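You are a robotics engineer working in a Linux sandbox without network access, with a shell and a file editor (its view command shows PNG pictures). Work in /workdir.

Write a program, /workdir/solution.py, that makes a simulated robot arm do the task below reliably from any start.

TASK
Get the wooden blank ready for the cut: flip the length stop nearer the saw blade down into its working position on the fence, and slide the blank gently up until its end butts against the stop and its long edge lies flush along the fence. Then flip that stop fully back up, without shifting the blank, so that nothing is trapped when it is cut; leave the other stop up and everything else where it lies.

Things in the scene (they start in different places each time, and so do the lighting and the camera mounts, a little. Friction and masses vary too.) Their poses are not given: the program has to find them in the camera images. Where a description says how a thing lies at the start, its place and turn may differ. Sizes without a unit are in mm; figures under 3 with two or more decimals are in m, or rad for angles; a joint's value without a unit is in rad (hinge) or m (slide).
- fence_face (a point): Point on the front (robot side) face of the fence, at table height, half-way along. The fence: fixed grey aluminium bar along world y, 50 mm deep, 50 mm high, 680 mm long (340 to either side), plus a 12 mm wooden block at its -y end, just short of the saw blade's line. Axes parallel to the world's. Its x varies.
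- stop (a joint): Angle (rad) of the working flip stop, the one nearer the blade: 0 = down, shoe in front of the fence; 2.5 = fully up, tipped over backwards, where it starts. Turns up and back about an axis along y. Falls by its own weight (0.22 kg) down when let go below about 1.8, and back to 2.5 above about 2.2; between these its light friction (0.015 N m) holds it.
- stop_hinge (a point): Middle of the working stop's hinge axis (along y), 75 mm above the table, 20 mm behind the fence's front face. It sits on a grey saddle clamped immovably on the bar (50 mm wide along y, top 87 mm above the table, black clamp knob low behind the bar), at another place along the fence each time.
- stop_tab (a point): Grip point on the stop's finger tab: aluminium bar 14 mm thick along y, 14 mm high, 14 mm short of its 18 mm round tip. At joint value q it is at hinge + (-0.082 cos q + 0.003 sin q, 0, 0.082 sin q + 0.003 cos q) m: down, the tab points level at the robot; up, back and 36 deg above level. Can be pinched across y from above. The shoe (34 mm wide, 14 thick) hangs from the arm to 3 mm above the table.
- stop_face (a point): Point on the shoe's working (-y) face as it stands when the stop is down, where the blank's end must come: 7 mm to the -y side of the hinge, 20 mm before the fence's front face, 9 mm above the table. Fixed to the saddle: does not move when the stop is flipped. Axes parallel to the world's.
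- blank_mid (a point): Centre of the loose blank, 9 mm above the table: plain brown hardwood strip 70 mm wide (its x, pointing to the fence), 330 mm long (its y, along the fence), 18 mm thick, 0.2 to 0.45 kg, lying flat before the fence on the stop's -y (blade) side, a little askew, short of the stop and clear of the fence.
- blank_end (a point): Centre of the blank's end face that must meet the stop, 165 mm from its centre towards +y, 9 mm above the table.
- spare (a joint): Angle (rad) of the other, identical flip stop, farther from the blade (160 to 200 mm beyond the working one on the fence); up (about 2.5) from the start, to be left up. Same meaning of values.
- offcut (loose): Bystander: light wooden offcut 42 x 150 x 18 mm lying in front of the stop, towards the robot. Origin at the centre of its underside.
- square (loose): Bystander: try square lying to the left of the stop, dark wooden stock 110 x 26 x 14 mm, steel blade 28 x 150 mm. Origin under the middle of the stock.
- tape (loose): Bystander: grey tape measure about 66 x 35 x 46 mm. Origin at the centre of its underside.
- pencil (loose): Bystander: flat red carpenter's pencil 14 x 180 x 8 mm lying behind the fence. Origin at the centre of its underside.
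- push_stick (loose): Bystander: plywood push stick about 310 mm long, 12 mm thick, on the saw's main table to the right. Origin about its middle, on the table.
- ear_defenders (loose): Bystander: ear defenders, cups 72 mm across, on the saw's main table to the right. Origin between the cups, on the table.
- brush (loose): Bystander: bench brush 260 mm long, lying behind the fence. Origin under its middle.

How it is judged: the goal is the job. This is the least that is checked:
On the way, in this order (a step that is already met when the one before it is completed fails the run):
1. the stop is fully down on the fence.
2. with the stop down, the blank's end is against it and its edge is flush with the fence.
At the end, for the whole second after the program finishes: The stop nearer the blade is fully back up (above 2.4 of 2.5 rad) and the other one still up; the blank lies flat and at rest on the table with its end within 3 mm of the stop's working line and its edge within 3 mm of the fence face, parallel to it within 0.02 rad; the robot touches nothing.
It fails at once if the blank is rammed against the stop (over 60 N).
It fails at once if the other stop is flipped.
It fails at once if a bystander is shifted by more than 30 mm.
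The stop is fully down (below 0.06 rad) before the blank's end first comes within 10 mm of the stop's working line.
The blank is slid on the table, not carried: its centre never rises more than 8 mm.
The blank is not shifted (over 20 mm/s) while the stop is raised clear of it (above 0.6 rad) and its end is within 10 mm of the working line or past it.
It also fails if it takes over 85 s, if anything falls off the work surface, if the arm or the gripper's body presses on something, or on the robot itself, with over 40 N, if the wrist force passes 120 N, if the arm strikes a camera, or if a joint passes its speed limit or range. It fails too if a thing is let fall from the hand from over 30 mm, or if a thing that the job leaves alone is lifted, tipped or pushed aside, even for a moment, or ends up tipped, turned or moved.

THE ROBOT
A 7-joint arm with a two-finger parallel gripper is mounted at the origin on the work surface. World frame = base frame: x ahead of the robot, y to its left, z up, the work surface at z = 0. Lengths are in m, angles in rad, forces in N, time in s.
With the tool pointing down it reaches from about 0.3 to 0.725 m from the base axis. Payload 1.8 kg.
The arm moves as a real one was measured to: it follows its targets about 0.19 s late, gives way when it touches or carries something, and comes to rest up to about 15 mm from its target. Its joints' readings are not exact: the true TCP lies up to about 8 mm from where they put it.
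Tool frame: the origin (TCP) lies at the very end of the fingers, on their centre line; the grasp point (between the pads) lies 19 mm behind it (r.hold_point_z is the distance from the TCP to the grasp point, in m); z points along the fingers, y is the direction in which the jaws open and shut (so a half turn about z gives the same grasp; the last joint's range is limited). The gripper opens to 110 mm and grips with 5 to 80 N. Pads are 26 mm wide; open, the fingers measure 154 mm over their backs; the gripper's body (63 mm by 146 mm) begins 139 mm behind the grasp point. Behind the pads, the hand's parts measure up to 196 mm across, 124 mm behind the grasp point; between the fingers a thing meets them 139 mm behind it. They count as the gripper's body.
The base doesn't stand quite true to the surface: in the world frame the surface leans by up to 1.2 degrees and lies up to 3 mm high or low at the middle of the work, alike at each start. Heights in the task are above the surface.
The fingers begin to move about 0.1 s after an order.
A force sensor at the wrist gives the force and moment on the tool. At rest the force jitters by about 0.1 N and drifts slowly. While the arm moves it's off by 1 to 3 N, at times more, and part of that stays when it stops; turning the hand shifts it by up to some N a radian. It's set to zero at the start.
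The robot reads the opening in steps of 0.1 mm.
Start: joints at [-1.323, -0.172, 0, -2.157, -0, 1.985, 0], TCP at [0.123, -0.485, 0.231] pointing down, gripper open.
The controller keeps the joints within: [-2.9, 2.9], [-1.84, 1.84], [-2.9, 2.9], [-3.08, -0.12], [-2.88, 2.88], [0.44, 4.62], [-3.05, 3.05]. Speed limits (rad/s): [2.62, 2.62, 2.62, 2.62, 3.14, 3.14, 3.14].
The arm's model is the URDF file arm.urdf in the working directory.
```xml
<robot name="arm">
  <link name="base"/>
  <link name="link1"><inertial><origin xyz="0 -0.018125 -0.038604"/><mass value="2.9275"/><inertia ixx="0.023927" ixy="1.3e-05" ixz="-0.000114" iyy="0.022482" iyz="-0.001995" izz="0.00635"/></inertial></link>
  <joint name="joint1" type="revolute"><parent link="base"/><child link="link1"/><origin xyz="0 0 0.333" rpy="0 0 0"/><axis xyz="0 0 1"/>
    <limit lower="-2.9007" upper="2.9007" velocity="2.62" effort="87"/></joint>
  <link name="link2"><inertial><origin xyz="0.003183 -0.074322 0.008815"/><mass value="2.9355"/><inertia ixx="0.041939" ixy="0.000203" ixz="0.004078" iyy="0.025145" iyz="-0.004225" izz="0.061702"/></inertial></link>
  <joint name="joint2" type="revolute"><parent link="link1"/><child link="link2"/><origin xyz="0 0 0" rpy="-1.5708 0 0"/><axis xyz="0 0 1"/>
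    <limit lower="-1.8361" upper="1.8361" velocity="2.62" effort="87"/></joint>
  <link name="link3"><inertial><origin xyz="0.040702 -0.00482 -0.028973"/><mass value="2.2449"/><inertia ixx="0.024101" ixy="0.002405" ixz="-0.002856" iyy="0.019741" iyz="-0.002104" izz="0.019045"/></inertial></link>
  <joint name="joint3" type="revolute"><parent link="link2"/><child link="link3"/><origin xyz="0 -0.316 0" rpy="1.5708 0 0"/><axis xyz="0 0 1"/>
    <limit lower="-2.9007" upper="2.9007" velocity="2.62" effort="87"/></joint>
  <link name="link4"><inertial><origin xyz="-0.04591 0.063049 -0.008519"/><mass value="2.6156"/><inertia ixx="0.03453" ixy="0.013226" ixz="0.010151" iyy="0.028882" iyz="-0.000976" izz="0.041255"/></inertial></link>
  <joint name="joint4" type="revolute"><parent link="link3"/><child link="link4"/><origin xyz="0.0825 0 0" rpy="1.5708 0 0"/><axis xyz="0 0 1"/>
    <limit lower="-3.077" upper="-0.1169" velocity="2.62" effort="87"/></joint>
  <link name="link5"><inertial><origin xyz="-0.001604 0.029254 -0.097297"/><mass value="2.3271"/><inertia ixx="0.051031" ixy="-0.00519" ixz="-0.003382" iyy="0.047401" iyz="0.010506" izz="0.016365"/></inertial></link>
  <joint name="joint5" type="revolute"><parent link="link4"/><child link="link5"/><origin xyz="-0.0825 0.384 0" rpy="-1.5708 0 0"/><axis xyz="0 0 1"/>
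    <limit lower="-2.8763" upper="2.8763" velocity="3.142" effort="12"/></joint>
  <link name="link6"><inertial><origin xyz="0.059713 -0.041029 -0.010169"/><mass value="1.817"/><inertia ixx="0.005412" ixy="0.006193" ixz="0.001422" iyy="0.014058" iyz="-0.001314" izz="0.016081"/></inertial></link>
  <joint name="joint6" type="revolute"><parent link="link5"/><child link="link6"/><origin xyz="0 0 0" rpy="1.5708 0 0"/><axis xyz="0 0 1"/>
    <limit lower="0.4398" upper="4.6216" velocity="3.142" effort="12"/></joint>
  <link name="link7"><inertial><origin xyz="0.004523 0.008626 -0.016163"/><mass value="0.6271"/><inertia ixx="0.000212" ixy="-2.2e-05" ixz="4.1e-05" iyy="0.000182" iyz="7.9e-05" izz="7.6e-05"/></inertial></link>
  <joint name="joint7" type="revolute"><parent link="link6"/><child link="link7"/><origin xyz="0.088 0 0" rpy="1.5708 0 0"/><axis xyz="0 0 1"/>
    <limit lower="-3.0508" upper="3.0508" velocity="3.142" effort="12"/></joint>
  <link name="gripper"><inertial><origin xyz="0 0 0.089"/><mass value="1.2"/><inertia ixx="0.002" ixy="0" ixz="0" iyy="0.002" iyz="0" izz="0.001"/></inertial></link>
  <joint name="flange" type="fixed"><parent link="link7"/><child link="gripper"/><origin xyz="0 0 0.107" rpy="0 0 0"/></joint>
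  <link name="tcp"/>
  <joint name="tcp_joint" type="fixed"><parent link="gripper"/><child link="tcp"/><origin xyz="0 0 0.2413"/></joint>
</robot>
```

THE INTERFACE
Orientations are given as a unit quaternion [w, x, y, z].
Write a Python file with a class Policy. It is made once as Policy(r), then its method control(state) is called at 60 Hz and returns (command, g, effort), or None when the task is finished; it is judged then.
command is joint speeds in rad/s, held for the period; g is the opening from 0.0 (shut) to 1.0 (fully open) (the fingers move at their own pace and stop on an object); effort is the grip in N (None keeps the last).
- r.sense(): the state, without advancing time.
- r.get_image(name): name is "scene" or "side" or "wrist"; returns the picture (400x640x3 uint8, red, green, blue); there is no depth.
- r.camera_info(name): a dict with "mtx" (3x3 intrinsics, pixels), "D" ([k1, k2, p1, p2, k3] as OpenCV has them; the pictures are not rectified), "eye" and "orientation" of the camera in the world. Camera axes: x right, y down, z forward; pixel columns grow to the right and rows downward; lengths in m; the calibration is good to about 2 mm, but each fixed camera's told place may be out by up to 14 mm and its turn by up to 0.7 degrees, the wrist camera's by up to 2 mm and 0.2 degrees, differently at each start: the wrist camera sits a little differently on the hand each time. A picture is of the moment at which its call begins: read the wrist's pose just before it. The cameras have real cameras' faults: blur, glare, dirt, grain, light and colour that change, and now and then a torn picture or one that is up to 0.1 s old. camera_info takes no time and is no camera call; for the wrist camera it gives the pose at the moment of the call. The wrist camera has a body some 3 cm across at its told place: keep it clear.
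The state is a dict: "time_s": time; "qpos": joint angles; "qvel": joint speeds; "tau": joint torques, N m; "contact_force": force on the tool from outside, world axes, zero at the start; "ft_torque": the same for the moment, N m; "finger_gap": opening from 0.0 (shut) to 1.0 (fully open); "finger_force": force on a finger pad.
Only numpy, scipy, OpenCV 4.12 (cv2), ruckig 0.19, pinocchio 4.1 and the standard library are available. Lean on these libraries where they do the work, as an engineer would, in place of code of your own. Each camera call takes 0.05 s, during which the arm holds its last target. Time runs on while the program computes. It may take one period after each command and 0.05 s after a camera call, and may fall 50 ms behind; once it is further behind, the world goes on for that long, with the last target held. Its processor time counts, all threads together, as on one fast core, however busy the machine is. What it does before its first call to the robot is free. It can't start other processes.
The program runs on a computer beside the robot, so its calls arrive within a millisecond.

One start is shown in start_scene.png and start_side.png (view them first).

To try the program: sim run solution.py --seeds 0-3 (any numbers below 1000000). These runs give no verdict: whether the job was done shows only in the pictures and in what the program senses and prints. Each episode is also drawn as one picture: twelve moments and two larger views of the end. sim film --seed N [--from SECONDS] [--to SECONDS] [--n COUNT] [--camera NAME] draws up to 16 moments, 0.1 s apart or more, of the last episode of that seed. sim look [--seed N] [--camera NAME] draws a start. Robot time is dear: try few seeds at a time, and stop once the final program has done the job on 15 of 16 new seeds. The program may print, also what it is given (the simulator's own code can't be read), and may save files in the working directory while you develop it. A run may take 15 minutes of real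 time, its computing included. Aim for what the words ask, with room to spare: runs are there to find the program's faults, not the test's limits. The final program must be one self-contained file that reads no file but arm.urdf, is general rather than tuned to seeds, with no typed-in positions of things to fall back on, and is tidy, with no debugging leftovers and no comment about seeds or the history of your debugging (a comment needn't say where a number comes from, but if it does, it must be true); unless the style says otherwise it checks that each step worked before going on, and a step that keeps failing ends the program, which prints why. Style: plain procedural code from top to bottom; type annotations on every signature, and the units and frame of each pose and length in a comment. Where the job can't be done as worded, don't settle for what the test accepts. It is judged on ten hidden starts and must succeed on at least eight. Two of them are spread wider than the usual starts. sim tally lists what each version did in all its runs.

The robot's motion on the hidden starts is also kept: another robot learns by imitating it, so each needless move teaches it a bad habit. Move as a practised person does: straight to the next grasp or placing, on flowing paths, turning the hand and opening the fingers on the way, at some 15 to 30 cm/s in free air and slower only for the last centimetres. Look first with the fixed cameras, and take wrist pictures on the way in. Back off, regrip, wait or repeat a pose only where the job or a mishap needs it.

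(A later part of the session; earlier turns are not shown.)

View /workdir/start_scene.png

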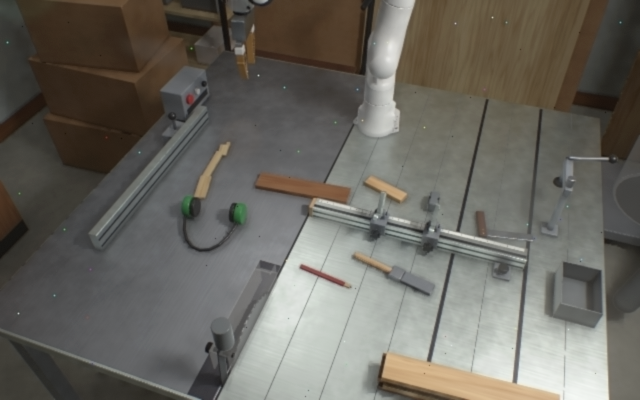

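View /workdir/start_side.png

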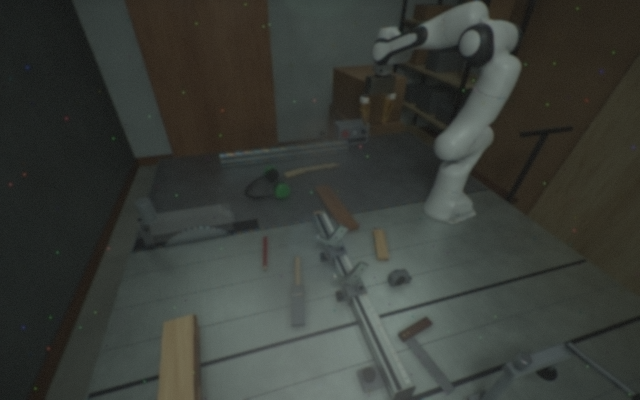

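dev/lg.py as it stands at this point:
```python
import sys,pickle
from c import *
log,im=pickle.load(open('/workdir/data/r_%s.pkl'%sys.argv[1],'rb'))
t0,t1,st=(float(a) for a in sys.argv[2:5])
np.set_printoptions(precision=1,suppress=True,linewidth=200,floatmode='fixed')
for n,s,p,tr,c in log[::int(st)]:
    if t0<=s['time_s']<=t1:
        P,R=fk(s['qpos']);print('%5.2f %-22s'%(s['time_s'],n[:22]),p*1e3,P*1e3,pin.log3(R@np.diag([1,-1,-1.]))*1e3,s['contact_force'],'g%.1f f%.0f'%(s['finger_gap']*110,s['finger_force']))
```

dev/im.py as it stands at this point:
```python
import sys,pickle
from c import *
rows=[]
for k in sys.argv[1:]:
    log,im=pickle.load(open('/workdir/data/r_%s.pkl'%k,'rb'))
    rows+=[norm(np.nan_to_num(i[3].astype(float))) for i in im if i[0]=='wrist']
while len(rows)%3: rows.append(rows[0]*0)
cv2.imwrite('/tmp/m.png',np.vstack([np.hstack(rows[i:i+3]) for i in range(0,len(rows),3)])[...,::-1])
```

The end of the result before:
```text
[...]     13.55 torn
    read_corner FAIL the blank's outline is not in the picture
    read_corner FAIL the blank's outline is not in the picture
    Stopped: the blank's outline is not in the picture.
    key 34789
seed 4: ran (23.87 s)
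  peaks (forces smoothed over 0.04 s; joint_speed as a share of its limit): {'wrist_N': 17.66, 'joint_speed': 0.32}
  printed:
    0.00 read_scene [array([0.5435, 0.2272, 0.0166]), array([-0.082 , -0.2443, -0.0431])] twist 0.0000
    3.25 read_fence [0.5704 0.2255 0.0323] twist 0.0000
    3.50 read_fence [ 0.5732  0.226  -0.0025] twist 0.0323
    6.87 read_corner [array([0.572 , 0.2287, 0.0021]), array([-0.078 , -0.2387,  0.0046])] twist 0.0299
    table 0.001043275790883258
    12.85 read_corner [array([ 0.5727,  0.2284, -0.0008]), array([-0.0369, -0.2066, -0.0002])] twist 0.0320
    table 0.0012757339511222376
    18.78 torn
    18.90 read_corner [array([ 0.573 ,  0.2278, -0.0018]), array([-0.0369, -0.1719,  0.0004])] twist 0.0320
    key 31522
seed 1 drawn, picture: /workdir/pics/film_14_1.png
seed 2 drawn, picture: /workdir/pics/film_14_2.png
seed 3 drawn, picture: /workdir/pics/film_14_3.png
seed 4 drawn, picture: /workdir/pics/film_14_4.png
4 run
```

```bash
cd /workdir/dev; python3 lg.py 31522 9.2 12.3 6; echo; python3 lg.py 34789 9.2 12.6 6; python3 im.py 22410 34789
```

View /tmp/m.png

```text
 9.20 reach_blank:wait_for   [433.8  34.6  -2.4   4.6 120.0] [433.4  33.1   5.4] [  -4.8 -117.2   33.9] [ 2.2 -0.6  0.7] g109.9 f0
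 9.30 reach_blank:wait_for   [433.8  34.6  -5.9   4.6 120.0] [435.3  34.0   4.8] [  -3.3 -122.8   34.7] [ 2.7 -0.8  0.6] g109.9 f0
 9.40 reach_blank:wait_for   [433.8  34.6  -9.4   4.6 120.0] [435.4  34.8   1.7] [  -3.0 -123.1   35.8] [ 2.2 -0.7  1.5] g109.9 f1
 9.50 slide_blank            [437.0  36.0  -8.6   3.9 120.0] [436.0  34.8   0.0] [  -2.4 -124.8   36.5] [-3.8 -1.7 17.2] g109.9 f8
 9.60 slide_blank            [441.0  42.0  -3.4   2.9 120.0] [436.2  34.8   0.3] [  -2.2 -125.3   37.9] [-3.1 -2.0 14.0] g109.9 f7
 9.70 slide_blank            [444.9  50.9   4.1   2.0 120.0] [436.9  35.3   0.7] [  -2.2 -126.4   39.0] [-1.9 -3.7  9.3] g109.9 f5
 9.80 slide_blank            [449.6  60.6   9.2   1.3 120.0] [440.5  38.8   2.3] [  -1.4 -131.3   43.3] [ 2.0 -2.7  1.2] g109.9 f0
 9.90 slide_blank            [455.9  70.6  10.0   0.9 120.0] [446.3  47.5   4.4] [   0.9 -135.6   42.1] [ 0.6 -1.8 -0.0] g109.9 f0
10.00 slide_blank            [462.7  80.3  10.0   0.6 120.0] [451.2  59.5   7.3] [   3.4 -132.9   39.6] [ 1.3 -1.7  0.7] g109.9 f0
10.10 slide_blank            [469.7  88.1  10.0   0.4 120.0] [457.1  71.9  10.6] [   6.2 -132.1   38.2] [ 1.2 -0.3 -0.1] g109.9 f0
10.20 slide_blank            [476.7  93.0  10.0   0.2 120.0] [464.0  82.3  13.0] [   8.8 -134.5   37.5] [2.1 0.4 0.9] g109.9 f0
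10.30 slide_blank            [483.7  96.5  10.0   0.2 120.0] [470.7  89.1  13.3] [   9.2 -135.7   37.2] [ 1.8 -0.4  0.1] g109.9 f0
10.40 slide_blank            [490.7  99.6  10.0   0.1 120.0] [476.4  92.9  12.1] [   8.5 -132.5   35.8] [ 0.7 -0.4  0.2] g109.9 f0
10.50 slide_blank            [497.7 102.7  10.0   0.1 120.0] [482.3  95.6  10.8] [   8.0 -129.2   34.8] [ 0.5 -1.4 -0.1] g109.9 f1
10.60 slide_blank            [504.5 105.7  10.0   0.0 120.0] [487.6  98.1   9.9] [   7.0 -123.6   34.4] [-3.5 -2.3  1.9] g109.9 f3
10.70 slide_blank            [509.7 108.7  10.0   0.0 120.0] [487.7  99.7   8.2] [   3.5 -108.3   34.4] [-4.9 -3.3  2.5] g109.9 f4
10.80 slide_blank            [512.8 111.7  10.0   0.0 120.0] [488.0 101.1   7.0] [  0.6 -97.2  34.2] [-7.9 -4.5  3.6] g109.9 f5
10.90 slide_blank            [513.7 114.7  10.0   0.0 120.0] [488.1 102.4   5.9] [ -2.0 -88.9  34.1] [-10.7  -4.9   4.4] g109.9 f6
11.00 slide_blank            [512.7 117.7  10.0   0.0 120.0] [488.2 103.9   4.9] [ -3.9 -83.3  34.1] [-11.5  -5.2   4.8] g109.9 f7
11.10 slide_blank            [510.3 120.7  10.0   0.0 120.0] [488.3 106.3   4.2] [ -4.9 -80.8  34.2] [-12.2  -5.4   4.7] g109.9 f7
11.20 slide_blank            [507.4 123.7  10.0   0.0 120.0] [488.2 109.7   4.0] [ -5.1 -81.1  34.2] [-10.8  -5.2   3.6] g109.9 f7
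11.30 slide_blank:wait_for   [505.3 126.2  10.0   0.0 120.0] [488.0 114.0   4.1] [ -4.8 -81.9  34.4] [-8.0 -3.8  0.9] g109.9 f5
11.40 slide_blank:wait_for   [504.1 125.7  10.0   0.0 120.0] [487.9 118.7   4.1] [ -4.4 -82.7  34.5] [-6.1 -2.4 -0.5] g109.9 f4
11.50 slide_blank:wait_for   [497.9 123.3  10.0   0.0 120.0] [487.7 122.1   4.2] [ -3.8 -83.3  34.8] [-4.3 -2.1 -1.0] g109.9 f4
11.60 slide_blank:wait_for   [487.9 119.4  10.0   0.0 120.0] [487.7 122.7   4.2] [ -3.6 -83.6  34.7] [-4.6 -0.9 -1.2] g109.9 f4
11.70 slide_blank:wait_for   [478.7 115.8  10.0   0.0 120.0] [487.5 122.7   3.8] [ -2.5 -87.0  34.6] [-3.6  0.3  2.2] g109.9 f3
11.85 do_job:glide           [474.4 114.2  10.1   0.0 119.9] [486.6 121.4   4.1] [   3.5 -108.2   32.6] [ 2.1 -0.7 -0.0] g109.9 f0
11.95 do_job:glide           [474.0 114.0  12.9   0.0 116.8] [484.5 117.9   5.5] [   4.5 -118.1   29.6] [ 2.6 -1.0  0.7] g109.9 f0
12.05 do_job:glide           [474.0 114.0  22.0   0.0 106.3] [480.5 115.0   7.6] [   3.4 -119.1   27.5] [ 2.0 -1.5 -0.2] g109.9 f0
12.15 do_job:glide           [474.0 114.0  38.0   0.0  87.7] [478.8 114.5  11.8] [   3.6 -121.9   27.5] [ 1.7 -0.9 -0.4] g109.9 f0
12.25 do_job:glide           [474.1 114.2  59.4   0.0  63.1] [475.4 113.0  19.2] [  -2.1 -108.8   28.0] [ 2.2  0.1 -1.6] g109.9 f0

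 9.20 reach_blank:wait_for   [ 380.3 -126.5   -0.7  -12.6  120.0] [ 378.1 -126.7    5.3] [  -1.9 -113.2   14.2] [-1.1 -0.2 -0.3] g109.9 f0
 9.30 reach_blank:wait_for   [ 380.3 -126.5   -4.2  -12.6  120.0] [ 381.0 -126.8    5.5] [  -2.5 -121.9   15.2] [-1.2 -0.3  0.6] g109.9 f0
 9.40 reach_blank:wait_for   [ 380.3 -126.5   -7.7  -12.6  120.0] [ 382.4 -125.9    3.6] [  -2.6 -125.0   16.6] [-1.1 -0.0  0.5] g109.9 f0
 9.50 reach_blank:wait_for   [ 380.3 -126.5  -11.2  -12.6  120.0] [ 381.8 -125.2   -0.8] [  -2.3 -122.5   17.2] [-0.6 -0.3  2.1] g109.9 f1
 9.60 slide_blank            [ 383.4 -124.8  -10.3  -10.7  120.0] [ 382.6 -125.5   -2.1] [  -2.2 -124.9   16.9] [-8.1  2.6 18.0] g109.9 f9
 9.70 slide_blank            [ 387.1 -118.1   -5.2   -7.9  120.0] [ 382.8 -125.4   -1.9] [  -1.6 -125.8   18.1] [-7.3  1.0 14.8] g109.9 f7
 9.80 slide_blank            [ 390.7 -109.0    2.1   -5.5  120.0] [ 383.3 -125.0   -1.7] [  -2.5 -126.0   20.3] [-7.3 -2.3 12.1] g109.9 f6
 9.90 slide_blank            [394.7 -99.2   6.9  -3.7 120.0] [ 386.5 -122.4   -0.4] [  -4.1 -129.0   26.8] [-2.2 -2.3  2.1] g109.9 f1
10.00 slide_blank            [400.6 -89.2   7.5  -2.4 120.0] [ 392.8 -113.7    1.5] [  -4.8 -133.3   29.3] [-1.3 -0.9 -0.9] g109.9 f0
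10.10 slide_blank            [407.3 -79.3   7.5  -1.6 120.0] [ 398.3 -100.6    2.9] [  -2.4 -132.5   29.7] [-2.1 -0.1 -0.1] g109.9 f1
10.20 slide_blank            [414.2 -69.3   7.5  -1.0 120.0] [403.3 -88.3   4.4] [  -0.5 -130.5   31.7] [-2.0  0.4 -0.1] g109.9 f0
10.30 slide_blank            [421.2 -59.3   7.5  -0.6 120.0] [409.0 -78.8   6.8] [  -1.0 -132.2   32.9] [-2.2 -0.5  0.1] g109.9 f0
10.40 slide_blank            [428.2 -49.3   7.5  -0.4 120.0] [415.4 -70.8   9.1] [  -2.2 -135.5   32.6] [-2.0  0.1 -0.4] g109.9 f0
10.50 slide_blank            [435.2 -39.9   7.5  -0.3 120.0] [422.1 -62.1  10.1] [  -2.5 -137.2   32.3] [-2.8 -0.5  0.6] g109.9 f0
10.60 slide_blank            [442.2 -32.7   7.5  -0.2 120.0] [429.1 -51.8   9.9] [  -1.7 -136.8   32.9] [-1.9 -0.7 -0.1] g109.9 f0
10.70 slide_blank            [449.2 -28.0   7.5  -0.1 120.0] [434.7 -41.5   8.6] [   0.2 -131.8   32.2] [-2.3 -0.0 -0.5] g109.9 f1
10.80 slide_blank            [456.1 -24.6   7.5  -0.1 120.0] [440.0 -33.7   7.3] [   1.2 -128.2   31.9] [-3.8 -0.0 -0.1] g109.9 f1
10.90 slide_blank            [462.9 -21.5   7.5  -0.0 120.0] [446.7 -28.7   7.1] [   1.5 -128.6   32.0] [-3.4 -0.5 -0.6] g109.9 f1
11.00 slide_blank            [468.6 -18.5   7.5  -0.0 120.0] [448.2 -26.5   5.9] [   2.6 -115.9   25.2] [-8.4 -1.9  3.3] g109.9 f4
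11.10 slide_blank            [472.0 -15.5   7.5  -0.0 120.0] [448.9 -26.2   5.5] [   2.3 -105.2   18.3] [-11.8  -2.9   5.3] g109.9 f6
11.20 slide_blank            [473.1 -12.4   7.5  -0.0 120.0] [449.5 -26.0   5.4] [  1.1 -97.8  12.4] [-14.5  -4.4   6.7] g109.9 f7
11.30 slide_blank            [471.9  -9.4   7.5  -0.0 120.0] [449.9 -25.3   5.1] [ -0.2 -93.2   8.3] [-15.9  -5.5   6.3] g109.9 f7
11.40 slide_blank            [469.4  -6.4   7.5  -0.0 120.0] [449.7 -22.6   3.9] [ -0.1 -90.3   7.5] [-15.3  -4.9   5.4] g109.9 f7
11.50 slide_blank            [466.6  -3.4   7.5  -0.0 120.0] [449.2 -17.9   2.7] [  0.8 -87.7  10.9] [-13.8  -4.6   4.1] g109.9 f6
11.60 slide_blank            [464.4  -0.4   7.5  -0.0 120.0] [449.1 -12.8   2.2] [  1.5 -86.6  14.1] [-14.0  -4.4   4.3] g109.9 f6
11.70 slide_blank:wait_for   [463.3   1.0   7.5  -0.0 120.0] [449.1  -9.5   2.2] [  1.4 -86.5  13.1] [-14.3  -4.5   5.1] g109.9 f7
11.80 slide_blank:wait_for   [460.8   0.0   7.5  -0.0 120.0] [449.1  -7.7   2.2] [  0.9 -86.3  12.6] [-13.6  -4.4   5.0] g109.9 f6
11.90 slide_blank:wait_for   [453.1  -3.1   7.5  -0.0 120.0] [448.7  -6.8   2.0] [  0.9 -85.8  14.0] [-10.8  -3.7   3.3] g109.9 f5
12.00 slide_blank:wait_for   [443.6  -6.9   7.5  -0.0 120.0] [448.3  -6.3   1.7] [  0.9 -86.1  15.1] [-7.7 -2.2  2.2] g109.9 f4
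12.10 do_job:glide           [436.8  -9.7   7.5  -0.0 120.0] [447.9  -6.4   1.5] [  0.5 -94.0  15.3] [-4.4 -0.4  0.8] g109.9 f2
12.25 do_job:glide           [435.1 -10.3   8.9  -0.0 118.5] [446.3  -7.5   2.6] [  -1.2 -114.6   24.1] [-1.0  0.3  0.2] g109.9 f0
12.35 do_job:glide           [435.1 -10.3  15.6   0.0 110.9] [443.0  -9.5   4.3] [  -2.2 -118.3   27.1] [-1.2  0.2 -0.5] g109.9 f0
12.45 do_job:glide           [435.1 -10.3  29.4   0.0  95.4] [441.0 -11.5   7.6] [  -2.9 -123.2   26.7] [-1.1 -0.3 -0.9] g109.9 f0
12.55 do_job:glide           [435.1 -10.3  49.5   0.0  72.7] [438.1 -11.7  13.4] [  -2.6 -114.9   26.3] [-1.3 -0.1 -1.1] g109.9 f0
```

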